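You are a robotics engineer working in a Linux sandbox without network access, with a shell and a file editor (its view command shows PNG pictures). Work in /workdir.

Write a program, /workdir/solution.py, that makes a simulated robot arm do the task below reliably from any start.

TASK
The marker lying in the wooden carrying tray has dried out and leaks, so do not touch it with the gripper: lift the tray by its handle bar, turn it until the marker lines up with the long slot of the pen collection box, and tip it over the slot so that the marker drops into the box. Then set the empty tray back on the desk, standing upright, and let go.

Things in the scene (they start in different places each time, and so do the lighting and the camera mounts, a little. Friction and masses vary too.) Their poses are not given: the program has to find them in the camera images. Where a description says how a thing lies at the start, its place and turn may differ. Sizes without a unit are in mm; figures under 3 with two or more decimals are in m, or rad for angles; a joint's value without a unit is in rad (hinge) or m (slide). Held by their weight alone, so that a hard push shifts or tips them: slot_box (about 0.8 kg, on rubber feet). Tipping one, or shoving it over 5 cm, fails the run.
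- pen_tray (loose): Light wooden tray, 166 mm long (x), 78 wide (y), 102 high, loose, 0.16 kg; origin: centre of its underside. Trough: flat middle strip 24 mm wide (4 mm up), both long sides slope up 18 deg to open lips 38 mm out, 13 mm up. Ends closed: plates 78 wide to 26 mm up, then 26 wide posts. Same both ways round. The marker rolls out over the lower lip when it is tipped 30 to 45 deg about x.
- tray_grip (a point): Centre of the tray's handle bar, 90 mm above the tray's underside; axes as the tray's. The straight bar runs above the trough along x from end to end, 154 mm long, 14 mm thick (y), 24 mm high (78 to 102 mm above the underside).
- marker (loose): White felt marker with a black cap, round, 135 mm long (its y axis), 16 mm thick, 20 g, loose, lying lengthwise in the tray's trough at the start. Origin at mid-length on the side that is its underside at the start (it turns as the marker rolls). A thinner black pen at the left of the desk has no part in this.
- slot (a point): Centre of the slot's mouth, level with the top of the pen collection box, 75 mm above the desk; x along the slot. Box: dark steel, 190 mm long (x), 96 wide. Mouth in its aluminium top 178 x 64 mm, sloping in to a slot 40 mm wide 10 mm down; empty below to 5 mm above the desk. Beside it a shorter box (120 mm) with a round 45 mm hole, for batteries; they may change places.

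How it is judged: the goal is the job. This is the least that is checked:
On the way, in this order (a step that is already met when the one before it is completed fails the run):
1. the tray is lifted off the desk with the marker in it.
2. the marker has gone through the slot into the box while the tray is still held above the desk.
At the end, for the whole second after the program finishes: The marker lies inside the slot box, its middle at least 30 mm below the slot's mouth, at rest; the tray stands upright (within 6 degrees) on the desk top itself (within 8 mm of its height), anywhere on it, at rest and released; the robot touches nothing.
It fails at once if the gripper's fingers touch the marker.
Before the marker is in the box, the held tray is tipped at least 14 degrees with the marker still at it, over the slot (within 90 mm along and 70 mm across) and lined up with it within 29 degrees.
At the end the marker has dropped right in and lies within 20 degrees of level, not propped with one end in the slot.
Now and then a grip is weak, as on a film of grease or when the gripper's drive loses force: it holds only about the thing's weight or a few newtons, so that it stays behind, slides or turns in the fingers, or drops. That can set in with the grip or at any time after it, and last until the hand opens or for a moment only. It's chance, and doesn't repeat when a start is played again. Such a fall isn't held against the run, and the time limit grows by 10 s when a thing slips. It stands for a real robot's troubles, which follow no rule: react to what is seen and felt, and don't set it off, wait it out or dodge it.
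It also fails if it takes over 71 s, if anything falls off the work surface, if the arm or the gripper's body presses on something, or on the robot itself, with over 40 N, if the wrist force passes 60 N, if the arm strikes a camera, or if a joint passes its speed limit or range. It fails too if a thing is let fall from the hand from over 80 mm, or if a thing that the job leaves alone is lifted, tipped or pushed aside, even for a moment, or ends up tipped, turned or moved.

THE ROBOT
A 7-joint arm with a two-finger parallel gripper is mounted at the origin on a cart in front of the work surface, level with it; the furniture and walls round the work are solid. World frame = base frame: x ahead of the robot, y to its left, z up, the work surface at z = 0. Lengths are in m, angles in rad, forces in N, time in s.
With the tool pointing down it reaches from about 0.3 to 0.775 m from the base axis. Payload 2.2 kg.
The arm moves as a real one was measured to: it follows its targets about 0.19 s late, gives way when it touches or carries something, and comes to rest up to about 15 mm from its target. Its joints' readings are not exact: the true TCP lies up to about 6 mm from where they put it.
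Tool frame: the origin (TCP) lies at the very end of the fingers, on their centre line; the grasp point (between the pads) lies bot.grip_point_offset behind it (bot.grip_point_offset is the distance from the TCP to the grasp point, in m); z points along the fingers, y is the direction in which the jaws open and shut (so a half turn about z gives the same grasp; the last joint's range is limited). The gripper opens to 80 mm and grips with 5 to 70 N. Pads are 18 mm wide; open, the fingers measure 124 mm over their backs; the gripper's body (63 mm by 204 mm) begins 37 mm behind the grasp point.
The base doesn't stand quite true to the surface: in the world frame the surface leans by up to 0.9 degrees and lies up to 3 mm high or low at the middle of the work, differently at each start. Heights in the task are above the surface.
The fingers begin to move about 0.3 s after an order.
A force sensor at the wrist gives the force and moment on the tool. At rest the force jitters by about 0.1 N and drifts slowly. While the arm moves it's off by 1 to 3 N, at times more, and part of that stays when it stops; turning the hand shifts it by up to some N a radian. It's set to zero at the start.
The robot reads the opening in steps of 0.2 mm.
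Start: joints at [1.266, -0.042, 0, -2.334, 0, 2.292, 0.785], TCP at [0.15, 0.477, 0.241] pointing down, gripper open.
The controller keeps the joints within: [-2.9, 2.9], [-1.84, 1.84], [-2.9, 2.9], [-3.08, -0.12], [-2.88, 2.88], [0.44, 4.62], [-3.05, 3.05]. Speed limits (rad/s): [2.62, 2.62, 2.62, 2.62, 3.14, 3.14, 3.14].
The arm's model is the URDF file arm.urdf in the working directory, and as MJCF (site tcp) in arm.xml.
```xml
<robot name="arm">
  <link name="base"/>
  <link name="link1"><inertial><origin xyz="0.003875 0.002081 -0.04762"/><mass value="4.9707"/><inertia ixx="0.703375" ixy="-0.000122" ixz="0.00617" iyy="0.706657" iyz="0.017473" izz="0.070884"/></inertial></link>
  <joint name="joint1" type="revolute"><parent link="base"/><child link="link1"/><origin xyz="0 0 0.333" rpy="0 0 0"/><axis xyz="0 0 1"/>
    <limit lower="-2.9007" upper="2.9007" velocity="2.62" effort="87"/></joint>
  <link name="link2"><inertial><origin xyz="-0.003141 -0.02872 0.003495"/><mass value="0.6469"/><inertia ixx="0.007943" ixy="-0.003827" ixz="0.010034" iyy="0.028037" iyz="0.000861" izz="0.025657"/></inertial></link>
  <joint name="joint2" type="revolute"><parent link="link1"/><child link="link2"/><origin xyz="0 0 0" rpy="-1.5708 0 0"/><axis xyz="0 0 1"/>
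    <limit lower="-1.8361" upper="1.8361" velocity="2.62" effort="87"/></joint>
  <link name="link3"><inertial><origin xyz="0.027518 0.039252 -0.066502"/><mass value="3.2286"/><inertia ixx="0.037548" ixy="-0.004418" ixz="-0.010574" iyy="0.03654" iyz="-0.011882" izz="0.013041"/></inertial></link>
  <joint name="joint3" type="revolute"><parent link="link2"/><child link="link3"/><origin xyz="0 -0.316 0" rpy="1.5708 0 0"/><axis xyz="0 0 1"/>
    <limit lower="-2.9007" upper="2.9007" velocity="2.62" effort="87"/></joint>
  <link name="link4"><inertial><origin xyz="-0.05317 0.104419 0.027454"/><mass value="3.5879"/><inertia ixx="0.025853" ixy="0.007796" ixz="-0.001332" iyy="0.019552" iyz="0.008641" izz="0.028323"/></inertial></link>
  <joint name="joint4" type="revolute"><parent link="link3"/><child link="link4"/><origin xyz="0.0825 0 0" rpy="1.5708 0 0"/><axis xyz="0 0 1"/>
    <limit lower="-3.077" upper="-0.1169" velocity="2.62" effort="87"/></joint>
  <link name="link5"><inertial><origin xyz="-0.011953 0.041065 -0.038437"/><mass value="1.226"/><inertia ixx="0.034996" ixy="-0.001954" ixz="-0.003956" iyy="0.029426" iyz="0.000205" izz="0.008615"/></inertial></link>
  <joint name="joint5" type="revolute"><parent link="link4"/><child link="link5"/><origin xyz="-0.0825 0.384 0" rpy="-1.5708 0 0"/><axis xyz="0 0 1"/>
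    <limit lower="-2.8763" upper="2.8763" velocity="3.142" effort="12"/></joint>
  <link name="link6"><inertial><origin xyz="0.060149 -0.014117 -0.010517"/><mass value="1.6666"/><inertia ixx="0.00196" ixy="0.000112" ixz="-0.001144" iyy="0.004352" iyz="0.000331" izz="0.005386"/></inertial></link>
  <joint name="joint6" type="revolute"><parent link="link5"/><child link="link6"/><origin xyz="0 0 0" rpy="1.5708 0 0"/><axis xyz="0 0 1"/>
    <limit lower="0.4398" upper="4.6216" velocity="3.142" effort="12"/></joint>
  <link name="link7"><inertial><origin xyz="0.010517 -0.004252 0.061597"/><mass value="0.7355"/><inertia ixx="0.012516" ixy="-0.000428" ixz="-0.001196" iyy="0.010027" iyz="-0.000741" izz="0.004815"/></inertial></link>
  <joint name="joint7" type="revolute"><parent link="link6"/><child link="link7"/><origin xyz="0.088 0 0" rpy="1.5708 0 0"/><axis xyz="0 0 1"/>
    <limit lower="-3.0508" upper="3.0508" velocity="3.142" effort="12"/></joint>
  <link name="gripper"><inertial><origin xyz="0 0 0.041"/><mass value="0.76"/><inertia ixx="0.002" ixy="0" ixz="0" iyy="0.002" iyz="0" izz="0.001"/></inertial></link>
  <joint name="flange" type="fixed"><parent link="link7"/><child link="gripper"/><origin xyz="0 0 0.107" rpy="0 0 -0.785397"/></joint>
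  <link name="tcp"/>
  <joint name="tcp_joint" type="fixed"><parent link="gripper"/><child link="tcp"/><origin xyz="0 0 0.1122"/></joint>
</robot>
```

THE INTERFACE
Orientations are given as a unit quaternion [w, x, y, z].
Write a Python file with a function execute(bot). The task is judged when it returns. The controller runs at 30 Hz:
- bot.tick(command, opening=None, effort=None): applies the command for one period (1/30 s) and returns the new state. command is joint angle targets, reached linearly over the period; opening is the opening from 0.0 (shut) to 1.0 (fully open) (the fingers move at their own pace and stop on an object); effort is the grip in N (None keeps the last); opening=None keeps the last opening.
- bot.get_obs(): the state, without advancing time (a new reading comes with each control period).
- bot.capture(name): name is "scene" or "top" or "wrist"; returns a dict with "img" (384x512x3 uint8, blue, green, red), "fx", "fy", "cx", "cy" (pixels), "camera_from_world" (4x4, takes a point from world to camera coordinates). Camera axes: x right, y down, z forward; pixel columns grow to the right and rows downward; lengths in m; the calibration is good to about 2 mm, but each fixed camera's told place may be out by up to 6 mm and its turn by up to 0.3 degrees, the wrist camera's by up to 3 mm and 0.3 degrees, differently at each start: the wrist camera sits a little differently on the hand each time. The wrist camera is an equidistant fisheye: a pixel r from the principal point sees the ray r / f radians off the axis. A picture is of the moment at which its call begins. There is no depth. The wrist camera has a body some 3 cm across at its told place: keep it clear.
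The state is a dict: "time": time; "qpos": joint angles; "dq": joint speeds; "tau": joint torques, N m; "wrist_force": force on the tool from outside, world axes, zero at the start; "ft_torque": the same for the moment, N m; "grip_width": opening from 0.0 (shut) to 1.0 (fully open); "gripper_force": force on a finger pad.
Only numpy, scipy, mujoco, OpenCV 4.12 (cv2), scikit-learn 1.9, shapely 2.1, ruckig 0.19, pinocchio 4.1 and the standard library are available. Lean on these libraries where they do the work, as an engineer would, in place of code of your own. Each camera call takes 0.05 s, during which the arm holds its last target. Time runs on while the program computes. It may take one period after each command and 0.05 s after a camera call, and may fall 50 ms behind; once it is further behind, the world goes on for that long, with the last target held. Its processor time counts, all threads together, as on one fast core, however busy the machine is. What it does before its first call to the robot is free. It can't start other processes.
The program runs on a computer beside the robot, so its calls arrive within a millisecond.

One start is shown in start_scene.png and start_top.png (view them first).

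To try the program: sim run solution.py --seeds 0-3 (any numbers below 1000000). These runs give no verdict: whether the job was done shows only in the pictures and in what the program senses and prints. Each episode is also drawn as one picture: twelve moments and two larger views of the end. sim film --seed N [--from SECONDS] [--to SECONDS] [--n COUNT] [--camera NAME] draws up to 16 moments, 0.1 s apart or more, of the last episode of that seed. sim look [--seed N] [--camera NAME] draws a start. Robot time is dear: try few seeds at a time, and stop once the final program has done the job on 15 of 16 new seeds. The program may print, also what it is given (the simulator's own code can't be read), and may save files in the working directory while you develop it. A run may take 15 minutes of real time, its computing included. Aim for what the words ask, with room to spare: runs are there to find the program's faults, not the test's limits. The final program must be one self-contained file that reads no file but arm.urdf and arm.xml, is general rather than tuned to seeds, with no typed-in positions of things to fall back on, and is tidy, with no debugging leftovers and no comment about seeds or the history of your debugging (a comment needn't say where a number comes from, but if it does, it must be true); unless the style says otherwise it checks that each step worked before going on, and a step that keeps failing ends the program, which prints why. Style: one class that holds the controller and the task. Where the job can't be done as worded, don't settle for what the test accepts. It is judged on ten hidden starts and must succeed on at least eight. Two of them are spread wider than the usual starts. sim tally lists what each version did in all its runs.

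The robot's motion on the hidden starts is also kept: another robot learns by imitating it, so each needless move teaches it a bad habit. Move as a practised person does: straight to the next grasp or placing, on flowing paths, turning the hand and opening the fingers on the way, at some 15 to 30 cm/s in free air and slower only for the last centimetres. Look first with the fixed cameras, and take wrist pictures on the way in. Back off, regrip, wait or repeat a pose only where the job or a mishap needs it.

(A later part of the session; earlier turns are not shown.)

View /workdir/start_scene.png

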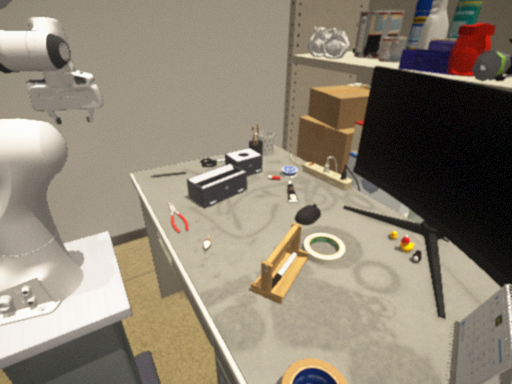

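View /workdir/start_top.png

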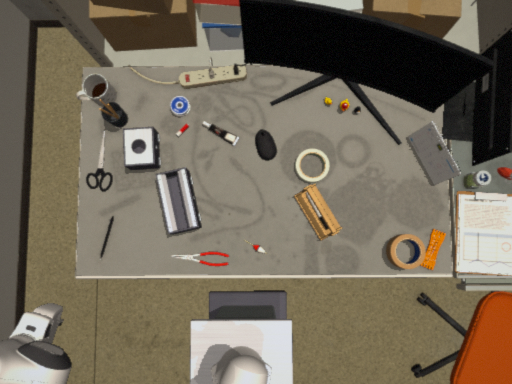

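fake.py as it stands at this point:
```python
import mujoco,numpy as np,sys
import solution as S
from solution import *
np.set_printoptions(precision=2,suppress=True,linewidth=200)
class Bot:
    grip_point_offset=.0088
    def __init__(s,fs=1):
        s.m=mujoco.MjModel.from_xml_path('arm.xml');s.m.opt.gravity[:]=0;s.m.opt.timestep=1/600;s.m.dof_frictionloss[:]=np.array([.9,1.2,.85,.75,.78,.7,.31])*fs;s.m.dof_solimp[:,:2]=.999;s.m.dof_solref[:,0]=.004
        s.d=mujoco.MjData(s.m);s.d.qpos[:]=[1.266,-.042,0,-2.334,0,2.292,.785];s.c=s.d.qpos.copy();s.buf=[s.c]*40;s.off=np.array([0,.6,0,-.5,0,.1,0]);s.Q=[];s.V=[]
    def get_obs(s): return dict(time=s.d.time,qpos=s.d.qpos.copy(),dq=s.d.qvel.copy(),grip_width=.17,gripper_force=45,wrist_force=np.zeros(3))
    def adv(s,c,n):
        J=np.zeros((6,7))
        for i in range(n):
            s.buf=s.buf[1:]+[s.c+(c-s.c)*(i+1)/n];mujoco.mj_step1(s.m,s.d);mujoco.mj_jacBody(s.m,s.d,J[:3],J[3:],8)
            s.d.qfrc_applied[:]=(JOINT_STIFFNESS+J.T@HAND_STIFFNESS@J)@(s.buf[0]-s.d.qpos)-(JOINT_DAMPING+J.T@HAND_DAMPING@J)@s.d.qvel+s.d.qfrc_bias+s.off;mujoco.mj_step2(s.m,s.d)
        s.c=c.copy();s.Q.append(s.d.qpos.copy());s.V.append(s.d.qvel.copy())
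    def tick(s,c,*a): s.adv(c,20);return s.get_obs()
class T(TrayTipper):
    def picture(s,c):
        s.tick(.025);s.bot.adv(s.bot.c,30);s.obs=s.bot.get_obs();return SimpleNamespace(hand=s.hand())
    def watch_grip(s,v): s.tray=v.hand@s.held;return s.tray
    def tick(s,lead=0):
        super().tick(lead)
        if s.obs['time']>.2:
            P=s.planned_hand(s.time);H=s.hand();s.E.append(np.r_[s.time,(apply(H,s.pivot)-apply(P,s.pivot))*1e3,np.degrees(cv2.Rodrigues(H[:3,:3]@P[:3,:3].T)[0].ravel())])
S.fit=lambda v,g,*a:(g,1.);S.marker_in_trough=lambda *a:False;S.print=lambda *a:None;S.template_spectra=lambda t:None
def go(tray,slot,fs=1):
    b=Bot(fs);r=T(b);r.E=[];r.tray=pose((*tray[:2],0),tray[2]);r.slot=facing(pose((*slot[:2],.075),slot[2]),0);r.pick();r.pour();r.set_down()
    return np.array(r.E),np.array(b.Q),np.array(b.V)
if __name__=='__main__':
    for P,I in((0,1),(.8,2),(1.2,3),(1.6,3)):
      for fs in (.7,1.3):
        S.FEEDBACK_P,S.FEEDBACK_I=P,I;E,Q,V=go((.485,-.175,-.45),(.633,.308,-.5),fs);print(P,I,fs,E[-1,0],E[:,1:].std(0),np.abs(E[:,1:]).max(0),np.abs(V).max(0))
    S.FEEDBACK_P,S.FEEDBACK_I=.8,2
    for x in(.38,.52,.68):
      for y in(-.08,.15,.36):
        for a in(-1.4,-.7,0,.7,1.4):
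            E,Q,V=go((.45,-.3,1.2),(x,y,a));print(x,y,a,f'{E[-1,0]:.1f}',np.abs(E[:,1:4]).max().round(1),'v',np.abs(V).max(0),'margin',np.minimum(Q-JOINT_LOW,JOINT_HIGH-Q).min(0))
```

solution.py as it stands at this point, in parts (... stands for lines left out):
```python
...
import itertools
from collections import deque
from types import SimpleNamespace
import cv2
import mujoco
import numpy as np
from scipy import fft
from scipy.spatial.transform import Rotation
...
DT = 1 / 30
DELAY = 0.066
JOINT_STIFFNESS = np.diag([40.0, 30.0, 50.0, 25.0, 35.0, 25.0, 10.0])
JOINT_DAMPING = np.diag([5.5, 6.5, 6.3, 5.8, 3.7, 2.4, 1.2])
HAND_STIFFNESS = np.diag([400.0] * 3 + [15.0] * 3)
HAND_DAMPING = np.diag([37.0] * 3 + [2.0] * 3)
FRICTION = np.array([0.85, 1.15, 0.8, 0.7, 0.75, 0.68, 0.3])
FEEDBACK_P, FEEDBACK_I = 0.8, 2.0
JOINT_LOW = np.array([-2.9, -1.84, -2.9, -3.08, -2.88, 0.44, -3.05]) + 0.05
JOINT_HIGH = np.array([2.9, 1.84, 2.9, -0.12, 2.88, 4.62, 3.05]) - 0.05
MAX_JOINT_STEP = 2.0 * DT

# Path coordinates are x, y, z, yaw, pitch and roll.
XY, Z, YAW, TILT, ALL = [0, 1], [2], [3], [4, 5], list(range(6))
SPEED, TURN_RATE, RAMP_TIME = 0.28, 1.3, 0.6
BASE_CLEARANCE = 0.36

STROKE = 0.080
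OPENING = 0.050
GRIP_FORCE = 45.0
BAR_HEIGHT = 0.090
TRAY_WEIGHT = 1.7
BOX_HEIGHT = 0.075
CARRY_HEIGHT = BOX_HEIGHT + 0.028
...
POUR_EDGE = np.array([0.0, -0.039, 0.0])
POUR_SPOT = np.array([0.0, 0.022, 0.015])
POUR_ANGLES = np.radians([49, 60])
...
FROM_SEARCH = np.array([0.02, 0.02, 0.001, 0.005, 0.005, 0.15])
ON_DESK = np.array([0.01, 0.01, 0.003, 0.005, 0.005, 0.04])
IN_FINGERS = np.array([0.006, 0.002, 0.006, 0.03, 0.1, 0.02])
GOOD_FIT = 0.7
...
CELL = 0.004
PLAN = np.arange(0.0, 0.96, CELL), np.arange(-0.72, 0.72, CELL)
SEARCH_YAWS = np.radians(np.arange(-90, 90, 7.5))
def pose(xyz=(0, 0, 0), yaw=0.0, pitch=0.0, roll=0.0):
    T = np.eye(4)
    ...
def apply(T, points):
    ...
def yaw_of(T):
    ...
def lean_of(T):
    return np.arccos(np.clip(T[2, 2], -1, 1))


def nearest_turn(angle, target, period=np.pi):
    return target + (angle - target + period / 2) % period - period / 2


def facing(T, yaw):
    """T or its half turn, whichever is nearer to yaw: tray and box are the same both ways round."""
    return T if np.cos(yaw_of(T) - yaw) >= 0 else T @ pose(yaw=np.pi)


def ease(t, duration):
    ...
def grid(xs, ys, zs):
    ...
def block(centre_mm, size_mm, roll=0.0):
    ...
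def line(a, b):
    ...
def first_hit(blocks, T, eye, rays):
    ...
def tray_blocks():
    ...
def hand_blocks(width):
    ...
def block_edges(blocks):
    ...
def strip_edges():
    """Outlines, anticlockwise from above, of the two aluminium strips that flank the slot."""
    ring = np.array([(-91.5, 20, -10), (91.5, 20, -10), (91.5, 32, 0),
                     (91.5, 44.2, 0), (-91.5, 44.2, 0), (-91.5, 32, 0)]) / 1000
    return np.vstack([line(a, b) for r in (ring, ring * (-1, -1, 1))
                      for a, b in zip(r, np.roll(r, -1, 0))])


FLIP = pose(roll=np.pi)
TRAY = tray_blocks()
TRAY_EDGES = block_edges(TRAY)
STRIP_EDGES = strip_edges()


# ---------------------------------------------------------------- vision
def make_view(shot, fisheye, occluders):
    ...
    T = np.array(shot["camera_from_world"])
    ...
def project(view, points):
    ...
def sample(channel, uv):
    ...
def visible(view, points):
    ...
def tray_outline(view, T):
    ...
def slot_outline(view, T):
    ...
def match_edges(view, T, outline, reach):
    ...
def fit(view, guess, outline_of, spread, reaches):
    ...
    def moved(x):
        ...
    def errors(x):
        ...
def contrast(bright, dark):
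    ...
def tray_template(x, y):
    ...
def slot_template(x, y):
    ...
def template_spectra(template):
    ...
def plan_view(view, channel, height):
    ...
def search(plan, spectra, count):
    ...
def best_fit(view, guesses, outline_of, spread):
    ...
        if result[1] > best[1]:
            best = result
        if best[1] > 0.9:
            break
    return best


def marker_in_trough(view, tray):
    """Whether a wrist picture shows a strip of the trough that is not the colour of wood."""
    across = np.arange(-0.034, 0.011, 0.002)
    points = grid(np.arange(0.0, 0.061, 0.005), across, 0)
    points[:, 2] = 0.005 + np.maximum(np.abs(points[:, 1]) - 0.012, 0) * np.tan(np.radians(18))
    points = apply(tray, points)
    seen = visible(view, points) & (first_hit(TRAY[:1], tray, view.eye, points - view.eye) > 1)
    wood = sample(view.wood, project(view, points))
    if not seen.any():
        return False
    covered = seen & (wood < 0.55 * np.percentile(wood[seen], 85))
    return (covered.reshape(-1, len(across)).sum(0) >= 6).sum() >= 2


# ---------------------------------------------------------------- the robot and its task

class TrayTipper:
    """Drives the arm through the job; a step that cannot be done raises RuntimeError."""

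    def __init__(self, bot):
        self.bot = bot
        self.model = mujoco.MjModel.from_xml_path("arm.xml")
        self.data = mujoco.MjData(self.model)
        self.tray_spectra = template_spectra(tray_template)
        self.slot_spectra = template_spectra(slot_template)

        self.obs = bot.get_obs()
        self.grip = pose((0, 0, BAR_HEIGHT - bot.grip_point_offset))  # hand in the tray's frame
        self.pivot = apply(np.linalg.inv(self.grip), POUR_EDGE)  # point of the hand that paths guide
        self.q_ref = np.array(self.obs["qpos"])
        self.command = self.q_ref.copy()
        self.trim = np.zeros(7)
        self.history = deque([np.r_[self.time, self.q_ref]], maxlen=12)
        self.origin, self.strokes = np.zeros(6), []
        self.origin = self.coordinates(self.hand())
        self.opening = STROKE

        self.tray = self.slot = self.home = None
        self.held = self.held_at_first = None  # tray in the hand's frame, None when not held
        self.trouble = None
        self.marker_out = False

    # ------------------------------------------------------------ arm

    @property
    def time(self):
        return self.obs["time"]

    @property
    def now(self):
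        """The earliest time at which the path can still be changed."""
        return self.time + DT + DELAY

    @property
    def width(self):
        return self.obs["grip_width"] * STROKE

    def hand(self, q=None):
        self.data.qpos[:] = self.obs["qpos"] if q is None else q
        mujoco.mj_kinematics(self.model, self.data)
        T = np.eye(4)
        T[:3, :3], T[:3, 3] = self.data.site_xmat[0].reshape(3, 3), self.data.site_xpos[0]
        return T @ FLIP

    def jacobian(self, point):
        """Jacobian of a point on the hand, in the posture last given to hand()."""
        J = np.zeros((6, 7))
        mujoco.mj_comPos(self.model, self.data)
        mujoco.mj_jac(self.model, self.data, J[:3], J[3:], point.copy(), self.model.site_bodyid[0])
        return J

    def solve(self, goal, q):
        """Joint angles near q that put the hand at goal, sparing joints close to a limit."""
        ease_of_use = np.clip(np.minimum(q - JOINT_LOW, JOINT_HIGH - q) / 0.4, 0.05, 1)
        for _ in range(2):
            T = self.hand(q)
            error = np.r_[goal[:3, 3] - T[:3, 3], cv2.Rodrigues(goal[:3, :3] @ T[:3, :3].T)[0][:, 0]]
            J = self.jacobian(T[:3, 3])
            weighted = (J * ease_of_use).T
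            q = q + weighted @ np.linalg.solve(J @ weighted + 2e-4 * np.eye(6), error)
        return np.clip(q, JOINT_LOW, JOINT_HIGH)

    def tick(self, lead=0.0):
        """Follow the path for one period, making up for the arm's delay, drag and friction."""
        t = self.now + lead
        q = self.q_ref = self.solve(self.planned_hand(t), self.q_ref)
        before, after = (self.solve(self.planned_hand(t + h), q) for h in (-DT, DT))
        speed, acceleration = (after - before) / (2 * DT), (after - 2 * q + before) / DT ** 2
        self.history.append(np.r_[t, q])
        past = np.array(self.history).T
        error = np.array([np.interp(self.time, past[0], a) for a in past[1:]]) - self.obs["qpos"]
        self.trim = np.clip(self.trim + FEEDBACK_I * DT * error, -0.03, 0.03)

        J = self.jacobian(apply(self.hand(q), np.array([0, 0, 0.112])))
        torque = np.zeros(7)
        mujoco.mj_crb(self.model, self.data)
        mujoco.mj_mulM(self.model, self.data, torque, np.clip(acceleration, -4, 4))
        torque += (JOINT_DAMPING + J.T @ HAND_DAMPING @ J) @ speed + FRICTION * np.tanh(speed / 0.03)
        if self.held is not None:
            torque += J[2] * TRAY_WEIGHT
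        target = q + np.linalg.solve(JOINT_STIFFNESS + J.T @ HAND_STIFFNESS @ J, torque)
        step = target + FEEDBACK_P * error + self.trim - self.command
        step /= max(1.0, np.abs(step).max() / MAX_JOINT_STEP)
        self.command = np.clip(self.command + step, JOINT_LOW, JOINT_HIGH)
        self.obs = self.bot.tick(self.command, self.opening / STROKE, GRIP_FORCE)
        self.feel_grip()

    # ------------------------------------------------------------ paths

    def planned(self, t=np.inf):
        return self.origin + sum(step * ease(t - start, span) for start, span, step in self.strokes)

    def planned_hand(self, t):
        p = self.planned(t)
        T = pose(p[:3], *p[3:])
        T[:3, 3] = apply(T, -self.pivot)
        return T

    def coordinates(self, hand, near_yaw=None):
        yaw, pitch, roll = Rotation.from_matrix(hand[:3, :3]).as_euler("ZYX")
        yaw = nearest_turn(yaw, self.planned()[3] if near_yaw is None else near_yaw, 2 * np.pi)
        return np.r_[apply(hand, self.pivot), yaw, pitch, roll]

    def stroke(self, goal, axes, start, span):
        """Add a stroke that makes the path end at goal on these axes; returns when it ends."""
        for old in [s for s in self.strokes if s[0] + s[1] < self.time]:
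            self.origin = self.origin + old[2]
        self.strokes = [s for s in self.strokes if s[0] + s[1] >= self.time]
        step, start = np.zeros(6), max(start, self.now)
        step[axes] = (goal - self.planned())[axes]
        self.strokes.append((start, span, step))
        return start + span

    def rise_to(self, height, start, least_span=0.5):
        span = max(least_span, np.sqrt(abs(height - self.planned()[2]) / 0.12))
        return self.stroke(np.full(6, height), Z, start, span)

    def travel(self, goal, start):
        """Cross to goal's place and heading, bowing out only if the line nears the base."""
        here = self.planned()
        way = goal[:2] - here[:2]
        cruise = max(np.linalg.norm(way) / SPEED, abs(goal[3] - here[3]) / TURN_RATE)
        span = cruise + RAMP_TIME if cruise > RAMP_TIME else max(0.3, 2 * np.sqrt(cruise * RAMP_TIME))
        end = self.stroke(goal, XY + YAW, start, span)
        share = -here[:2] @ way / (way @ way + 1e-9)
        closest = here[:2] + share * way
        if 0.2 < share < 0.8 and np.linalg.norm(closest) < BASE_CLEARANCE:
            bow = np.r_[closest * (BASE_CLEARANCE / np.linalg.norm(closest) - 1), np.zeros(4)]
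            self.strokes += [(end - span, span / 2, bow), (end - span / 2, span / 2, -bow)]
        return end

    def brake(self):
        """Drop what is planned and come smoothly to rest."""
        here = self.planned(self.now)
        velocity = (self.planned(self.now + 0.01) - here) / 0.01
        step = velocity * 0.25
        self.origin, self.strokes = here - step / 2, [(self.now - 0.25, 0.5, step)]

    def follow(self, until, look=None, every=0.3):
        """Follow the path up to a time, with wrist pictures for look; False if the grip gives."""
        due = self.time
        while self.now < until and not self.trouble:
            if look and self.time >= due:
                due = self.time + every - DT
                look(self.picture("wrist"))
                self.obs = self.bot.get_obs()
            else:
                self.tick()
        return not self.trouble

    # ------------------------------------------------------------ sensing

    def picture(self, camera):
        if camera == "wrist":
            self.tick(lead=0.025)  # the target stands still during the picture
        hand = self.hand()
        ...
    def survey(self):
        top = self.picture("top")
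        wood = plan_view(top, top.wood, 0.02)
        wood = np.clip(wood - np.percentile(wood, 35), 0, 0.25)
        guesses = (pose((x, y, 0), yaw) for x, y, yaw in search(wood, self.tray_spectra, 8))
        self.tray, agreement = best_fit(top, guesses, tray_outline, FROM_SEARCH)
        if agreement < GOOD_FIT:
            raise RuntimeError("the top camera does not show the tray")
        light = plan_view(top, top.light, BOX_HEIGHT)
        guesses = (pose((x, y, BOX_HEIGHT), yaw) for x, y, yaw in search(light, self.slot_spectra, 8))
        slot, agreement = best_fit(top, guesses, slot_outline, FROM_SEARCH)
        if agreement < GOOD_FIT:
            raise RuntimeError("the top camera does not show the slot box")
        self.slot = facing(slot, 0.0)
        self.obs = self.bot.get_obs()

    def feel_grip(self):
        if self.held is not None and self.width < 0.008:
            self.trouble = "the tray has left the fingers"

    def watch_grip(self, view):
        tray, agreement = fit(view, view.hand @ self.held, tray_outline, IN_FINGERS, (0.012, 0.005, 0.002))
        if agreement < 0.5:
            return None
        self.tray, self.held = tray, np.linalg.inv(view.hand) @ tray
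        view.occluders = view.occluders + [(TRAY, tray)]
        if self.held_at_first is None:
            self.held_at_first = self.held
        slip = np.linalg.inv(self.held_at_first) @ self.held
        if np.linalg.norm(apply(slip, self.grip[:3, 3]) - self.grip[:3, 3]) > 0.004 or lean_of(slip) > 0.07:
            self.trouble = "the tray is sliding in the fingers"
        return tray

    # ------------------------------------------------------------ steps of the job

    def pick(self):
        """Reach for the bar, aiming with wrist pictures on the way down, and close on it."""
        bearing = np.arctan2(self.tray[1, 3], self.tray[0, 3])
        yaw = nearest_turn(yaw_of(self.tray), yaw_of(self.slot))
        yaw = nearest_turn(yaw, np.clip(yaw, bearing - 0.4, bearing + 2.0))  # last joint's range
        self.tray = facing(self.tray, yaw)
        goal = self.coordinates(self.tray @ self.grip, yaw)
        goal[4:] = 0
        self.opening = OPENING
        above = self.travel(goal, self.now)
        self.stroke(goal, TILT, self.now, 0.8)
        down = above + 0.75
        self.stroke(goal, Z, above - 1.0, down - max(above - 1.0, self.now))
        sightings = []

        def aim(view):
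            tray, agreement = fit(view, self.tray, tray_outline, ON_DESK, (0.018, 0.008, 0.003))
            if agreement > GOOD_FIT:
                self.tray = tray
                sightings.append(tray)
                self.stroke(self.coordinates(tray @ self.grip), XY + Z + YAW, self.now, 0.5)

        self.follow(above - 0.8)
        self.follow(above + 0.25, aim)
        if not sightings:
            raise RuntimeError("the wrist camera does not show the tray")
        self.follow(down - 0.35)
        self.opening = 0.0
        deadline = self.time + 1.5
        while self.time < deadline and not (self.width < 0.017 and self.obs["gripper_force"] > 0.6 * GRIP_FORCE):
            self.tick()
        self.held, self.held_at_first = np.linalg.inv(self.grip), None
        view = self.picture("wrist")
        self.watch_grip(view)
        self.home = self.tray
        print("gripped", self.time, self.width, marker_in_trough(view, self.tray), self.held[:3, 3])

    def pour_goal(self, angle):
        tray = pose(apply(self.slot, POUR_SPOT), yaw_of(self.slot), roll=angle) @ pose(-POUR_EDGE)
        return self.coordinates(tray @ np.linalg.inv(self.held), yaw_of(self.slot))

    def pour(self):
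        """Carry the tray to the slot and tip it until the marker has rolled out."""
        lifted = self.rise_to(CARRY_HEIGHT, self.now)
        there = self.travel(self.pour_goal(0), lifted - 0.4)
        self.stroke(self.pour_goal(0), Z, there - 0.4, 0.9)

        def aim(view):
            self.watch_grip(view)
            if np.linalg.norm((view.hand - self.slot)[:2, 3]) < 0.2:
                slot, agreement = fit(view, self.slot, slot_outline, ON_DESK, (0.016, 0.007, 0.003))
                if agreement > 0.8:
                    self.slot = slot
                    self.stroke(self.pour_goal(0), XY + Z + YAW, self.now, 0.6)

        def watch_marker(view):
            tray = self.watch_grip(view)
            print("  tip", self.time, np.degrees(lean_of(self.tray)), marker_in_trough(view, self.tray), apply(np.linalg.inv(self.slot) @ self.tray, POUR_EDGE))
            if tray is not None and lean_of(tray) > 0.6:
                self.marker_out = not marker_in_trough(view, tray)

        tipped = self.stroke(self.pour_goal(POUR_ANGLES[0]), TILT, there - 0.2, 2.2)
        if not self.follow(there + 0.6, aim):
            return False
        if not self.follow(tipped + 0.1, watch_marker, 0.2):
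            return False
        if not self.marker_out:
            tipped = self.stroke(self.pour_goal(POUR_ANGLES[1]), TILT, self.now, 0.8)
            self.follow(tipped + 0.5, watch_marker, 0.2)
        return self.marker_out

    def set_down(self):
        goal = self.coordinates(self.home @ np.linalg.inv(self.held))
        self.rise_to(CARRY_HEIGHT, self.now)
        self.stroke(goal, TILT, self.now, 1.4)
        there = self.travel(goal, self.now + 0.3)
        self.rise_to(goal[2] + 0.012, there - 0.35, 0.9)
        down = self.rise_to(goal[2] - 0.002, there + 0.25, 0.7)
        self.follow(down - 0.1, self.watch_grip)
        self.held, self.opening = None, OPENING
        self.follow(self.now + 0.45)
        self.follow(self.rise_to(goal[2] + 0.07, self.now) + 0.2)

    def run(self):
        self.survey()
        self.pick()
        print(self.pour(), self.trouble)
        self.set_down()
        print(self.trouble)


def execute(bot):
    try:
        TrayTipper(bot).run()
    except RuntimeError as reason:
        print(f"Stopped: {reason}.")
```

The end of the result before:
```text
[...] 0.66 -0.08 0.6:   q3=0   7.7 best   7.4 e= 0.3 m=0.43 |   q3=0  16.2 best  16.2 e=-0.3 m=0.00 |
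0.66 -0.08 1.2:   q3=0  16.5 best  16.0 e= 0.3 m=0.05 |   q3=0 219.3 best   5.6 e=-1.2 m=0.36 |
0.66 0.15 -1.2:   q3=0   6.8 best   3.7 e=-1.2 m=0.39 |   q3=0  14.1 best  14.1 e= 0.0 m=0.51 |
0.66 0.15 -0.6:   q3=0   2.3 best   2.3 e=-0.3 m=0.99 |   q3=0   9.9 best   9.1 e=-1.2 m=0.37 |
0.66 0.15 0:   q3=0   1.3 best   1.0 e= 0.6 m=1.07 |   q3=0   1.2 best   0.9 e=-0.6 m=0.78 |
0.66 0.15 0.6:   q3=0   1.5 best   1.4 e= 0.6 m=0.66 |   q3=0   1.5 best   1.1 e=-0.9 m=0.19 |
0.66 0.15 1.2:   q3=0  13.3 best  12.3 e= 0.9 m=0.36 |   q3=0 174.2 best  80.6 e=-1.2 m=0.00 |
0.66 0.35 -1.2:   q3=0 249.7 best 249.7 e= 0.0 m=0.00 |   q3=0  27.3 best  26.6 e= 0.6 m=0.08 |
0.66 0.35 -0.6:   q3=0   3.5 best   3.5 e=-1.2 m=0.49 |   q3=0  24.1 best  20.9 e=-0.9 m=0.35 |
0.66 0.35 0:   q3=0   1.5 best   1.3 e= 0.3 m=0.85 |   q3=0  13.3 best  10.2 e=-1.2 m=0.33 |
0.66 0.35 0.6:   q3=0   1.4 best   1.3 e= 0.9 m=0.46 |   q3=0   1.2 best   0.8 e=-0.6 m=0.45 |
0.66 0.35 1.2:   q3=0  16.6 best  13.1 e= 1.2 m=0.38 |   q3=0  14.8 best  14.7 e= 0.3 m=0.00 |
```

```bash
cd /workdir; python3 - <<'E'
s=open('solution.py').read()
a=s.index('    def solve(');b=s.index('    def tick(')
s=s[:a]+'''    def solve(self, goal, q, steps=2):
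        """Joint angles near q that put the hand at goal, with the elbow kept up."""
        q = q.copy()
        for _ in range(steps):
            T = self.hand(q)
            error = np.r_[goal[:3, 3] - T[:3, 3], cv2.Rodrigues(goal[:3, :3] @ T[:3, :3].T)[0][:, 0]]
            J = self.jacobian(T[:3, 3])[:, USED_JOINTS]
            step = np.linalg.solve(J.T @ J + 1e-4 * np.eye(6), J.T @ error)
            q[USED_JOINTS] += step / max(1.0, np.abs(step).max() / 0.4)
            q = np.clip(q, JOINT_LOW, JOINT_HIGH)
        return q

    def rehearse(self, hands):
        """Joint angles for a series of hand poses, None if the arm cannot take them all."""
        bearing = np.arctan2(hands[0][1, 3], hands[0][0, 3])
        twist = nearest_turn(bearing + np.pi / 4 - yaw_of(hands[0]), 0.0, 2 * np.pi)
        postures = [np.array([bearing, 0.2, 0.0, -2.2, 0.0, 2.4, twist])]
        for goal in hands:
            postures.append(self.solve(goal, postures[-1], 10 if len(postures) == 1 else 4))
            missed = np.abs(self.hand(postures[-1]) - goal).max() > 0.002
            if missed or np.hypot(*self.data.body("link6").xpos[:2]) < 0.2:
                return None
        return np.array(postures[1:])

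'''+s[b:]
s=s.replace('MAX_JOINT_STEP = 2.0 * DT','USED_JOINTS = [0, 1, 3, 4, 5, 6]\nMAX_JOINT_STEP = 2.3 * DT')
s=s.replace('FEEDBACK_P, FEEDBACK_I = 0.8, 2.0','FEEDBACK_P, FEEDBACK_I = 0.6, 2.0')
s=s.replace('''        self.slot = facing(slot, 0.0)
        self.obs = self.bot.get_obs()
''','''        self.choose_side(slot)
        self.obs = self.bot.get_obs()

    def choose_side(self, slot):
        """Tip with the hand leaning to the right if the arm can, at a pace that suits its joints."""
        angles = np.linspace(0, POUR_ANGLES[0], 8)
        options = []
        for handicap, heading in ((1, 0.0), (5, np.pi)):
            turned = facing(slot, heading)
            postures = self.rehearse([pour_pose(turned, a) @ self.grip for a in angles])
            if postures is not None:
                gearing = np.abs(np.diff(postures, axis=0)).max() / angles[1]
                options.append((handicap * gearing, gearing, turned))
        if not options:
            raise RuntimeError("the arm cannot tip the tray over the slot where it stands")
        _, gearing, self.slot = min(options, key=lambda option: option[0])
        self.tip_time = max(1.3, 0.6 * gearing + RAMP_TIME)
''')
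s=s.replace('''FLIP = pose(''','''def pour_pose(slot, angle):
    return pose(apply(slot, POUR_SPOT), yaw_of(slot), roll=angle) @ pose(-POUR_EDGE)


FLIP = pose(''')
s=s.replace('''        tray = pose(apply(self.slot, POUR_SPOT), yaw_of(self.slot), roll=angle) @ pose(-POUR_EDGE)
        return self.coordinates(tray @ np.linalg.inv(self.held), yaw_of(self.slot))''','''        hand = pour_pose(self.slot, angle) @ np.linalg.inv(self.held)
        return self.coordinates(hand, middle_yaw(self.slot))''')
s=s.replace('''def facing(''','''def middle_yaw(T):
    """The hand's heading at T's place when the last joint is in the middle of its range."""
    return np.arctan2(T[1, 3], T[0, 3]) + np.pi / 4


def facing(''')
s=s.replace('''        bearing = np.arctan2(self.tray[1, 3], self.tray[0, 3])
        yaw = nearest_turn(yaw_of(self.tray), yaw_of(self.slot))
        yaw = nearest_turn(yaw, np.clip(yaw, bearing - 0.4, bearing + 2.0))  # last joint's range
''','''        middle = middle_yaw(self.tray)
        yaw = nearest_turn(yaw_of(self.tray), np.clip(self.pour_goal(0)[3], middle - 1.2, middle + 1.2))
''')
s=s.replace("np.linalg.inv(self.held)\n        return self.coordinates(hand, middle","(self.grip if self.held is None else np.linalg.inv(self.held))\n        return self.coordinates(hand, middle")
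s=s.replace('there - 0.2, 2.2)','there - 0.2, self.tip_time + 0.7)').replace('TILT, self.now, 1.4)','TILT, self.now, self.tip_time)')
open('solution.py','w').write(s)
s=open('fake.py').read()
s=s.replace("r.slot=facing(pose((*slot[:2],.075),slot[2]),0)","r.choose_side(pose((*slot[:2],.075),slot[2]));b.r=r;go.r=r")
s=s[:s.index('    for P,I in')]+'''    for P,I in((0,1),(.6,2),(.9,2)):
      for fs in (.7,1.3):
        S.FEEDBACK_P,S.FEEDBACK_I=P,I;E,Q,V=go((.485,-.175,-.45),(.633,.308,-.5),fs);print(P,I,fs,E[-1,0],E[:,1:].std(0),np.abs(E[:,1:]).max(0),np.abs(V).max(0))
    S.FEEDBACK_P,S.FEEDBACK_I=.6,2
    rng=np.random.default_rng(0)
    for x in(.38,.52,.66):
      for y in(-.05,.15,.35):
        for a in(-1.2,-.6,0,.6):
            tr=rng.uniform((.37,-.42,-1.57),(.66,-.1,1.57))
            try: E,Q,V=go(tr,(x,y,a))
            except RuntimeError as e: print(x,y,a,e);continue
            i=np.abs(E[:,1:4]).max(1).argmax()
            print(x,y,a,tr,f'{yaw_of(go.r.slot):.1f} {go.r.tip_time:.1f} T{E[-1,0]:.1f}',E[i,:4],'v',np.abs(V).max(0),'margin',np.minimum(Q-JOINT_LOW,JOINT_HIGH-Q).min().round(2))
'''
open('fake.py','w').write(s)
E
OPENBLAS_NUM_THREADS=1 python3 fake.py
```

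```text
0 1 0.7 15.000000000001531 [1.11 1.04 1.53 0.14 0.17 0.14] [2.76 2.39 6.55 0.47 0.45 0.38] [0.78 0.72 0.   1.07 1.34 0.61 1.11]
0 1 1.3 15.03333333333487 [1.45 1.19 1.92 0.19 0.24 0.25] [3.86 3.1  7.37 0.5  0.57 0.46] [0.78 0.74 0.   1.07 1.36 0.62 1.14]
0.6 2 0.7 15.000000000001531 [0.72 0.72 0.96 0.09 0.11 0.09] [2.03 2.2  4.92 0.37 0.34 0.3 ] [0.78 0.73 0.   1.07 1.35 0.59 1.12]
0.6 2 1.3 15.03333333333487 [1.14 0.85 1.22 0.14 0.17 0.16] [3.21 2.7  6.15 0.53 0.49 0.34] [0.79 0.73 0.   1.07 1.36 0.64 1.15]
0.9 2 0.7 15.03333333333487 [0.65 0.69 0.92 0.08 0.1  0.08] [1.88 1.88 4.31 0.35 0.32 0.27] [0.77 0.73 0.   1.08 1.37 0.59 1.13]
0.9 2 1.3 15.03333333333487 [1.05 0.78 1.12 0.13 0.15 0.15] [2.88 2.83 5.7  0.51 0.42 0.32] [0.79 0.73 0.   1.07 1.35 0.63 1.15]
0.38 -0.05 -1.2 [ 0.55 -0.33 -1.44] -1.2 3.1 T14.6 [ 4.5   1.36 -0.27  2.98] v [0.78 0.77 0.   0.84 1.42 0.39 1.22] margin 0.1
0.38 -0.05 -0.6 [ 0.37 -0.16  1.3 ] -0.6 1.9 T12.3 [ 9.63 10.19 22.5   0.76] v [0.9  0.73 0.   0.74 1.56 1.21 2.22] margin 0.12
0.38 -0.05 0 [ 0.55 -0.19  0.14] 0.0 1.7 T12.5 [11.92  0.09  0.38 -3.25] v [0.74 0.73 0.   0.79 1.   0.61 0.85] margin 0.26
0.38 -0.05 0.6 [ 0.64 -0.16 -1.56] 0.6 1.4 T12.8 [4.23 1.38 0.22 3.28] v [0.69 0.73 0.   1.08 0.77 1.02 1.16] margin 0.16
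0.38 0.15 -1.2 [ 0.62 -0.41  0.72] 1.9 1.4 T15.7 [5.   1.22 0.09 3.54] v [0.78 0.97 0.   1.17 0.03 1.39 0.63] margin 0.17
0.38 0.15 -0.6 [ 0.42 -0.14  0.13] -0.6 2.7 T13.8 [10.17 -1.1   3.31  0.4 ] v [1.06 0.7  0.   0.51 1.98 0.84 1.34] margin 0.17
0.38 0.15 0 [ 0.46 -0.28 -1.48] 0.0 1.8 T14.0 [13.38  0.53  0.38 -2.91] v [0.79 0.71 0.   0.56 1.57 0.74 1.82] margin 0.25
0.38 0.15 0.6 [ 0.41 -0.21  0.46] 0.6 1.7 T13.4 [12.85 -0.05  0.76 -2.83] v [0.8  0.72 0.   0.53 0.95 0.69 0.82] margin 0.21
0.38 0.35 -1.2 [ 0.55 -0.3   1.56] 1.9 1.5 T15.5 [14.95  0.66  0.46 -3.17] v [0.81 1.05 0.   1.48 0.33 1.47 0.9 ] margin 0.24
0.38 0.35 -0.6 [ 0.65 -0.2   0.47] -0.6 4.8 T18.6 [ 14.42  -0.01 -10.29   0.21] v [1.14 0.75 0.   0.98 2.15 0.87 1.35] margin 0.28
0.38 0.35 0 [ 0.57 -0.3  -1.15] 0.0 2.1 T16.3 [15.73  0.92  0.49 -3.26] v [0.78 0.77 0.   0.77 1.47 0.44 1.32] margin 0.29
0.38 0.35 0.6 [ 0.58 -0.25 -0.6 ] 0.6 1.6 T15.5 [14.9   0.74  0.28 -3.22] v [0.75 0.76 0.   0.73 1.35 0.76 1.34] margin 0.3
0.52 -0.05 -1.2 [ 0.51 -0.14  1.36] -1.2 3.0 T12.3 [10.27  0.95  1.33 35.28] v [0.8  0.66 0.01 0.69 2.21 1.08 2.16] margin 0.37
0.52 -0.05 -0.6 [ 0.47 -0.24 -0.56] -0.6 1.8 T12.4 [11.88  0.04  0.67 -3.43] v [0.78 0.74 0.   0.5  1.41 0.49 1.03] margin 0.26
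0.52 -0.05 0 [ 0.54 -0.31 -0.34] 0.0 1.5 T13.1 [12.57  0.48  0.47 -3.29] v [0.79 0.77 0.   0.73 1.14 0.77 0.96] margin 0.24
0.52 -0.05 0.6 [ 0.63 -0.35  0.39] 0.6 1.3 T13.6 [ 4.83  1.27 -0.18  3.41] v [0.75 0.82 0.   1.   0.86 1.37 0.59] margin 0.29
0.52 0.15 -1.2 [ 0.39 -0.15  0.9 ] 1.9 1.7 T12.6 [12.08  0.09  0.89 -2.57] v [0.83 1.03 0.   1.52 0.16 1.33 0.68] margin 0.19
0.52 0.15 -0.6 [ 0.44 -0.14 -1.39] -0.6 2.3 T13.1 [12.57 -0.43 -0.48 -2.8 ] v [0.81 0.64 0.   0.55 1.75 0.6  1.79] margin 0.33
0.52 0.15 0 [ 0.47 -0.37 -0.16] 0.0 1.6 T15.1 [14.6   0.49  0.5  -3.33] v [0.79 0.74 0.   0.65 1.41 0.55 0.98] margin 0.23
0.52 0.15 0.6 [ 0.6  -0.35 -1.41] 0.6 1.5 T14.6 [ 4.67  1.38 -0.08  3.51] v [0.79 0.82 0.   0.91 1.06 0.84 1.27] margin 0.26
0.52 0.35 -1.2 the arm cannot tip the tray over the slot where it stands
0.52 0.35 -0.6 [ 0.54 -0.32  0.54] -0.6 3.1 T17.6 [17.07  0.61  0.5  -3.28] v [0.81 0.76 0.   0.73 1.47 0.6  1.26] margin 0.21
0.52 0.35 0 [ 0.43 -0.12 -0.42] 0.0 1.7 T14.0 [ 9.27 -1.01 -1.65 -2.79] v [0.78 0.67 0.   0.78 1.42 0.61 1.21] margin 0.27
0.52 0.35 0.6 [ 0.4  -0.22  1.34] 0.6 1.4 T14.4 [13.85 -0.    0.71 -2.76] v [0.86 0.76 0.   0.9  1.3  0.7  1.12] margin 0.18
0.66 -0.05 -1.2 [ 0.5  -0.11 -0.  ] -1.2 2.8 T13.3 [12.68  0.08 -0.77 -2.82] v [0.75 0.7  0.   1.09 1.58 1.13 1.62] margin 0.29
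0.66 -0.05 -0.6 [ 0.49 -0.22  1.55] -0.6 1.6 T12.4 [ 9.23  5.87  4.84 -0.75] v [0.8  0.71 0.   0.74 1.61 0.71 2.18] margin 0.32
0.66 -0.05 0 [ 0.65 -0.27  0.81] 0.0 1.4 T12.6 [4.63 1.27 0.18 3.35] v [0.72 0.77 0.   0.86 1.23 0.58 1.38] margin 0.34
0.66 -0.05 0.6 [ 0.51 -0.25  0.9 ] 0.6 2.4 T13.4 [12.82  0.07 -0.09 -3.4 ] v [0.8  0.74 0.   1.02 0.55 1.1  0.88] margin 0.23
0.66 0.15 -1.2 [ 0.49 -0.18  0.66] -1.2 5.0 T16.7 [12.98  0.26  5.5  -0.77] v [1.01 0.74 0.   0.97 2.17 1.54 2.02] margin 0.24
0.66 0.15 -0.6 [ 0.64 -0.38  0.72] -0.6 2.0 T15.8 [4.97 1.18 0.15 3.47] v [0.76 0.88 0.   1.09 1.53 0.74 1.15] margin 0.28
0.66 0.15 0 [ 0.64 -0.11 -1.52] 0.0 1.4 T12.4 [  9.6   -2.05 -19.04   0.55] v [0.68 0.69 0.   0.66 1.43 0.8  2.18] margin 0.5
0.66 0.15 0.6 [ 0.62 -0.11  1.44] 0.6 1.3 T12.1 [4.03 1.5  0.33 3.23] v [0.67 0.7  0.   1.12 1.03 1.17 1.44] margin 0.43
0.66 0.35 -1.2 the arm cannot tip the tray over the slot where it stands
0.66 0.35 -0.6 [ 0.61 -0.27 -0.84] -0.6 2.8 T16.7 [ 7.8   2.96  1.09 12.81] v [0.74 0.81 0.   1.47 1.15 0.99 1.04] margin 0.33
0.66 0.35 0 [ 0.6  -0.12 -0.73] 0.0 1.5 T14.0 [13.38  0.6   0.75 -2.9 ] v [0.69 0.71 0.   1.07 1.45 0.53 1.3 ] margin 0.42
0.66 0.35 0.6 [ 0.53 -0.28  1.35] 0.6 1.3 T15.1 [14.53  0.52  0.42 -3.36] v [0.81 0.77 0.   1.3  1.19 0.94 0.91] margin 0.23
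```

```bash
cd /workdir; python3 - <<'E'
s=open('solution.py').read()
s=s.replace('''    def travel(self, goal, start):''','''    def travel(self, goal, start, extra_time=0.0):''')
s=s.replace("abs(goal[3] - here[3]) / TURN_RATE)","abs(goal[3] - here[3]) / TURN_RATE + extra_time)")
s=s.replace('''def marker_in_trough(''','''def bare_desk(top, tray):
    """Plan mask of the bare desk that is joined to the place where the tray stands."""
    light, wood = plan_view(top, top.light, 0), plan_view(top, top.wood, 0)
    local = np.abs(apply(np.linalg.inv(tray), grid(*PLAN, 0))).reshape(*light.shape, 3)
    own = (local[..., 0] < 0.088) & (local[..., 1] < 0.044)
    near = (np.hypot(local[..., 0], local[..., 1]) < 0.2) & ~own
    plain = (np.abs(light - np.median(light[near])) < 0.22) & (np.abs(wood - np.median(wood[near])) < 0.06)
    labels = cv2.connectedComponents((plain | own).astype(np.uint8), connectivity=4)[1]
    return labels == labels[own][0]


def marker_in_trough(''')
a=s.index('    def follow(');b=s.index('    # ------------------------------------------------------------ sensing')
s=s[:a]+'''    def follow(self, until, look=None, every=0.3, wary=False):
        """Follow the path up to a time, handing wrist pictures to look.

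        Stops early, returning False, if the tray is lost or, when wary, if it slips.
        """
        due = self.time
        while not (self.lost or wary and self.slipped):
            if self.now >= until:
                return True
            if look and self.time >= due:
                due = self.time + every - DT
                look(self.picture("wrist"))
                self.obs = self.bot.get_obs()
            else:
                self.tick()
        self.brake()
        return False

'''+s[b:]
s=s.replace('''        self.trouble = None
''','''        self.slipped = self.lost = False
        self.weak_ticks = 0
''')
s=s.replace("self.tray = self.slot = self.home = None","self.tray = self.slot = self.home = self.desk = self.tip_time = None")
s=s.replace('''        self.choose_side(slot)
''','''        self.choose_side(slot)
        self.first_look = top, self.tray
''').replace("self.home = self.desk =","self.home = self.first_look =")
a=s.index('    def feel_grip(');b=s.index('def execute')
s=s[:a]+'''    def feel_grip(self):
        if self.held is None:
            return
        weak = self.obs["gripper_force"] < 0.3 * GRIP_FORCE
        self.weak_ticks = self.weak_ticks + 1 if weak else 0
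        self.slipped |= self.weak_ticks >= 3
        self.lost |= self.width < 0.008

    def watch_grip(self, view):
        """Update the tray's pose in the fingers; False if the picture does not show it there."""
        tray, agreement = fit(view, view.hand @ self.held, tray_outline, IN_FINGERS, (0.012, 0.005, 0.002))
        if agreement < 0.5:
            return False
        self.tray, self.held = tray, np.linalg.inv(view.hand) @ tray
        view.occluders = view.occluders + [(TRAY, tray)]
        if self.held_at_first is None:
            self.held_at_first = self.held
        slip, bar = np.linalg.inv(self.held_at_first) @ self.held, self.grip[:3, 3]
        self.slipped |= np.linalg.norm(apply(slip, bar) - bar) > 0.004 or lean_of(slip) > 0.07
        return True

    def watch_marker(self, view):
        if self.watch_grip(view) and lean_of(self.tray) > 0.45:
            self.marker_out = not marker_in_trough(view, self.tray)
            print("  tip", self.time, np.degrees(lean_of(self.tray)), self.marker_out, apply(np.linalg.inv(self.slot) @ self.tray, POUR_EDGE))

    def nearest_free_spot(self):
        """The closest bare desk with room for the tray as it is turned now."""
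        yaw = yaw_of(self.tray)
        outline = np.zeros((61, 61), np.uint8)
        corners = cv2.boxPoints(((30, 30), (0.11 / CELL, 0.2 / CELL), -np.degrees(yaw)))
        cv2.fillConvexPoly(outline, np.round(corners).astype(np.int32), 1)
        crowded = cv2.filter2D(np.float32(~bare_desk(*self.first_look)), -1, np.float32(outline)) > 0.5
        spots = grid(*PLAN, self.home[2, 3])[~crowded.ravel()]
        spots = spots[np.abs(np.hypot(spots[:, 0], spots[:, 1]) - 0.54) < 0.16]
        spots = np.vstack([self.home[:3, 3], spots])
        distance = np.linalg.norm((spots - self.tray[:3, 3])[:, :2], axis=1)
        distance[0] -= 0.06
        return self.home if distance.argmin() == 0 else pose(spots[distance.argmin()], yaw)

    def find_tray(self):
        view = self.picture("wrist")
        tray, agreement = fit(view, self.tray, tray_outline, ON_DESK, (0.018, 0.008, 0.003))
        if agreement < GOOD_FIT:
            wood = plan_view(view, view.wood, 0.02)
            wood = np.clip(wood - np.percentile(wood, 35), 0, 0.25)
            guesses = (pose((x, y, 0), yaw) for x, y, yaw in search(wood, self.tray_spectra, 8))
            tray, agreement = best_fit(view, guesses, tray_outline, FROM_SEARCH)
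        self.obs = self.bot.get_obs()
        if agreement < GOOD_FIT:
            self.picture("scene"); self.picture("top")
            raise RuntimeError("the tray is nowhere to be seen")
        self.tray = tray

    # ------------------------------------------------------------ steps of the job

    def pick(self):
        """Reach for the bar, aiming with wrist pictures on the way down, and close on it."""
        middle = middle_yaw(self.tray)
        yaw = nearest_turn(yaw_of(self.tray), np.clip(self.pour_goal(0)[3], middle - 1.2, middle + 1.2))
        self.tray = facing(self.tray, yaw)
        goal = self.coordinates(self.tray @ self.grip, yaw)
        goal[4:] = 0
        self.opening = OPENING
        above = self.travel(goal, self.now)
        self.stroke(goal, TILT, self.now, 0.8)
        down = above + 0.75
        self.stroke(goal, Z, above - 1.0, down - max(above - 1.0, self.now))
        sightings = []

        def aim(view):
            tray, agreement = fit(view, self.tray, tray_outline, ON_DESK, (0.018, 0.008, 0.003))
            if agreement > GOOD_FIT:
                self.tray = tray
                sightings.append(tray)
                self.stroke(self.coordinates(tray @ self.grip), XY + Z + YAW, self.now, 0.5)

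        self.follow(above - 0.7)
        self.follow(above + 0.2, aim)
        if not sightings:
            self.brake()
            return False
        self.follow(down - 0.35)
        self.opening = 0.0
        deadline = self.time + 1.2
        while self.time < deadline and (self.width > 0.017 or self.obs["gripper_force"] < 0.5 * GRIP_FORCE):
            self.tick()
        if not 0.011 < self.width < 0.017:
            return False
        self.held, self.held_at_first = np.linalg.inv(self.grip), None
        seen = self.watch_grip(self.picture("wrist"))
        self.obs = self.bot.get_obs()
        if self.home is None:
            self.home = self.tray
        print("gripped", self.time, self.width, self.held[:3, 3])
        return seen

    def pour_goal(self, angle):
        grip = self.grip if self.held is None else np.linalg.inv(self.held)
        return self.coordinates(pour_pose(self.slot, angle) @ grip, middle_yaw(self.slot))

    def pour(self):
        """Carry the tray to the slot and tip it until the marker has rolled out."""
        lifted = self.rise_to(CARRY_HEIGHT, self.now)
        there = self.travel(self.pour_goal(0), lifted - 0.4)
        self.stroke(self.pour_goal(0), Z, there - 0.4, 0.9)
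        tipped = self.stroke(self.pour_goal(POUR_ANGLES[0]), TILT, there - 0.2, self.tip_time + 0.7)

        def aim(view):
            self.watch_grip(view)
            if np.linalg.norm((view.hand - self.slot)[:2, 3]) < 0.2:
                slot, agreement = fit(view, self.slot, slot_outline, ON_DESK, (0.016, 0.007, 0.003))
                if agreement > 0.8:
                    self.slot = slot
                    self.stroke(self.pour_goal(0), XY + Z + YAW, self.now, 0.6)

        steady = (self.follow(there + 0.6, aim, wary=True)
                  and self.follow(tipped, self.watch_marker, 0.2, wary=True))
        if steady and not self.marker_out:
            tipped = self.stroke(self.pour_goal(POUR_ANGLES[1]), TILT, self.now + 0.2, 0.8)
            self.follow(tipped + 0.5, self.watch_marker, 0.2, wary=True)

    def set_down(self):
        """Level the tray and stand it where it came from or, if it slips, on the nearest free spot."""
        place = self.nearest_free_spot() if self.slipped else self.home
        wary = not self.slipped
        goal = self.coordinates(facing(place, yaw_of(self.tray)) @ np.linalg.inv(self.held)) if self.slipped else self.coordinates(place @ np.linalg.inv(self.held), middle_yaw(place))
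        tilt = np.abs(self.planned() - goal)[TILT].max() / POUR_ANGLES[0]
        level = self.stroke(goal, TILT, self.now, max(0.4, self.tip_time * np.sqrt(tilt)))
        if np.linalg.norm((goal - self.planned())[XY]) > 0.02:
            self.rise_to(CARRY_HEIGHT, self.now)
        there = self.travel(goal, self.now + 0.3 * tilt, 0.6 * tilt * self.tip_time)
        near = self.rise_to(goal[2] + 0.012, max(there, level) - 0.35)
        down = self.rise_to(goal[2] - 0.001, near - 0.3, 0.6)
        if not self.follow(down - 0.1, self.watch_grip, wary=wary) and not self.lost:
            self.set_down()

    def let_go(self):
        print("let go", self.time, self.slipped, self.lost, self.marker_out, self.tray[:3, 3])
        self.held, self.opening = None, OPENING
        self.slipped = self.lost = False
        deadline = self.time + 1.0
        while self.width < 0.022 and self.time < deadline:
            self.tick()
        self.follow(self.rise_to(self.planned()[2] + 0.06, self.now))

    def run(self):
        self.survey()
        for _ in range(4):
            if self.pick():
                if not self.marker_out:
                    self.pour()
                if not self.lost:
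                    self.set_down()
            self.let_go()
            self.find_tray()
            if self.marker_out:
                print("Done", self.time, self.tray[:3, 3])
                return
        raise RuntimeError("the marker is still in the tray after several tries")


'''+s[b:]
open('solution.py','w').write(s)
E
cat > mk.sh <<'E'
(cat solution.py rec.py; cat <<'F'
class Logged(TrayTipper):
    def tick(s,lead=0.0):
        super().tick(lead); s.bot.note(H=s.planned_hand(s.time),M=s.hand(),bias=s.trim,held=s.held,slot=s.slot,tray=s.tray)
def _go(b):
    try: Logged(b).run()
    except RuntimeError as e: print('Stopped',e)
def execute(bot): record(bot,_go)
F
) > dev.py
E
sh mk.sh; OPENBLAS_NUM_THREADS=1 python3 fake.py | tail -36 | cut -c1-170 | awk 'NR%3==0'; sim run dev.py --seeds 2-5
```

```text
seed 2: ran (17.37 s)
  peaks (forces smoothed over 0.04 s; joint_speed as a share of its limit): {'wrist_N': 3.45, 'joint_speed': 0.49}
  printed:
    gripped 5.0667 0.01358310559006211 [ 0.0013 -0.     -0.0828]
      tip 9.8 26.584236072930054 False [-0.0001  0.0225  0.0145]
      tip 9.9833 30.856317431084232 False [-0.      0.0224  0.0142]
      tip 10.1667 35.09845925461795 False [0.0012 0.022  0.0139]
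      tip 10.35 39.45077916539459 False [0.0006 0.0227 0.0135]
      tip 10.5333 43.87680865492226 True [0.0008 0.0231 0.0138]
      tip 10.7167 47.24498317216322 True [0.0011 0.0233 0.014 ]
      tip 10.9 48.69240923050708 True [0.001  0.0237 0.0146]
    let go 14.8167 False False True [ 0.5668 -0.3034 -0.0003]
    Done 16.0667 [ 0.5655 -0.3041 -0.0042]
    log 9963d2
seed 3: ran (16.1 s)
  peaks (forces smoothed over 0.04 s; joint_speed as a share of its limit): {'wrist_N': 3.96, 'joint_speed': 0.48}
  printed:
    gripped 4.7 0.01358310559006211 [ 0.0016  0.     -0.0835]
      tip 9.05 29.665636889994992 False [0.0009 0.0224 0.0139]
      tip 9.2333 35.24878083799014 False [0.0005 0.0227 0.0147]
      tip 9.4167 40.762328014477816 True [0.0005 0.0229 0.0165]
      tip 9.6 45.661143256051346 True [0.001  0.0234 0.0166]
      tip 9.7833 48.25838340744204 True [0.0008 0.0236 0.0154]
    let go 13.55 False False True [ 0.4412 -0.2375  0.0046]
    Done 14.8 [ 0.4395 -0.2374 -0.0043]
    log 9d78ce
seed 4: ran (14.75 s)
  peaks (forces smoothed over 0.04 s; joint_speed as a share of its limit): {'wrist_N': 3.95, 'joint_speed': 0.44}
  printed:
    gripped 4.8 0.01358310559006211 [ 0.0011 -0.0006 -0.0834]
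      tip 8.3 30.037132198004862 False [0.0006 0.0225 0.0161]
      tip 8.4833 35.786137785971576 False [0.0006 0.0225 0.0151]
      tip 8.85 46.31440151185519 True [0.001  0.0232 0.0172]
      tip 9.0333 48.710895886114656 True [0.0006 0.0233 0.0171]
    let go 12.2 False False True [ 0.5404 -0.2593  0.0078]
    Done 13.45 [ 0.5386 -0.2589 -0.0003]
    log 37895b
seed 5: ran (17.75 s)
  peaks (forces smoothed over 0.04 s; joint_speed as a share of its limit): {'wrist_N': 3.17, 'joint_speed': 0.46}
  printed:
    gripped 4.9333 0.01358310559006211 [ 0.0013 -0.0003 -0.0834]
      tip 9.9333 26.28585181123611 False [0.001  0.0219 0.0151]
      tip 10.1167 30.021983309890132 False [-0.0001  0.0228  0.0152]
      tip 10.3 33.51043228546244 False [0.0004 0.0227 0.0147]
      tip 10.4833 37.14748079591527 False [0.0007 0.0224 0.0146]
      tip 10.6667 40.90388813310975 False [0.0008 0.0224 0.015 ]
      tip 10.85 44.56642247756401 True [0.0005 0.0227 0.0151]
      tip 11.0333 47.27790100776923 True [0.0007 0.0232 0.0148]
      tip 11.2167 48.643033072911216 True [0.0014 0.0235 0.0152]
    let go 15.2 False False True [ 0.615  -0.2772  0.0021]
    Done 16.45 [ 0.6138 -0.277  -0.0059]
    log 358012
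seed 2 drawn, picture: /workdir/pics/film_18_2.png
seed 3 drawn, picture: /workdir/pics/film_18_3.png
seed 4 drawn, picture: /workdir/pics/film_18_4.png
seed 5 drawn, picture: /workdir/pics/film_18_5.png
4 run
Traceback (most recent call last):
  File "/workdir/fake.py", line 33, in <module>
    S.FEEDBACK_P,S.FEEDBACK_I=P,I;E,Q,V=go((.485,-.175,-.45),(.633,.308,-.5),fs);print(P,I,fs,E[-1,0],E[:,1:].std(0),np.abs(E[:,1:]).max(0),np.abs(V).max(0))
                                        ~~^^^^^^^^^^^^^^^^^^^^^^^^^^^^^^^^^^^^^^
  File "/workdir/fake.py", line 28, in go
    b=Bot(fs);r=T(b);r.E=[];r.tray=pose((*tray[:2],0),tray[2]);r.choose_side(pose((*slot[:2],.075),slot[2]));b.r=r;go.r=r;r.pick();r.pour();r.set_down()
                                                                                                                                   ~~~~~~^^
  File "/workdir/solution.py", line 680, in pour
    and self.follow(tipped, self.watch_marker, 0.2, wary=True))
        ~~~~~~~~~~~^^^^^^^^^^^^^^^^^^^^^^^^^^^^^^^^^^^^^^^^^^^
  File "/workdir/solution.py", line 514, in follow
    look(self.picture("wrist"))
    ~~~~^^^^^^^^^^^^^^^^^^^^^^^
  File "/workdir/solution.py", line 585, in watch_marker
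    if self.watch_grip(view) and lean_of(self.tray) > 0.45:
       ~~~~~~~~~~~~~~~^^^^^^
ValueError: The truth value of an array with more than one element is ambiguous. Use a.any() or a.all()
```

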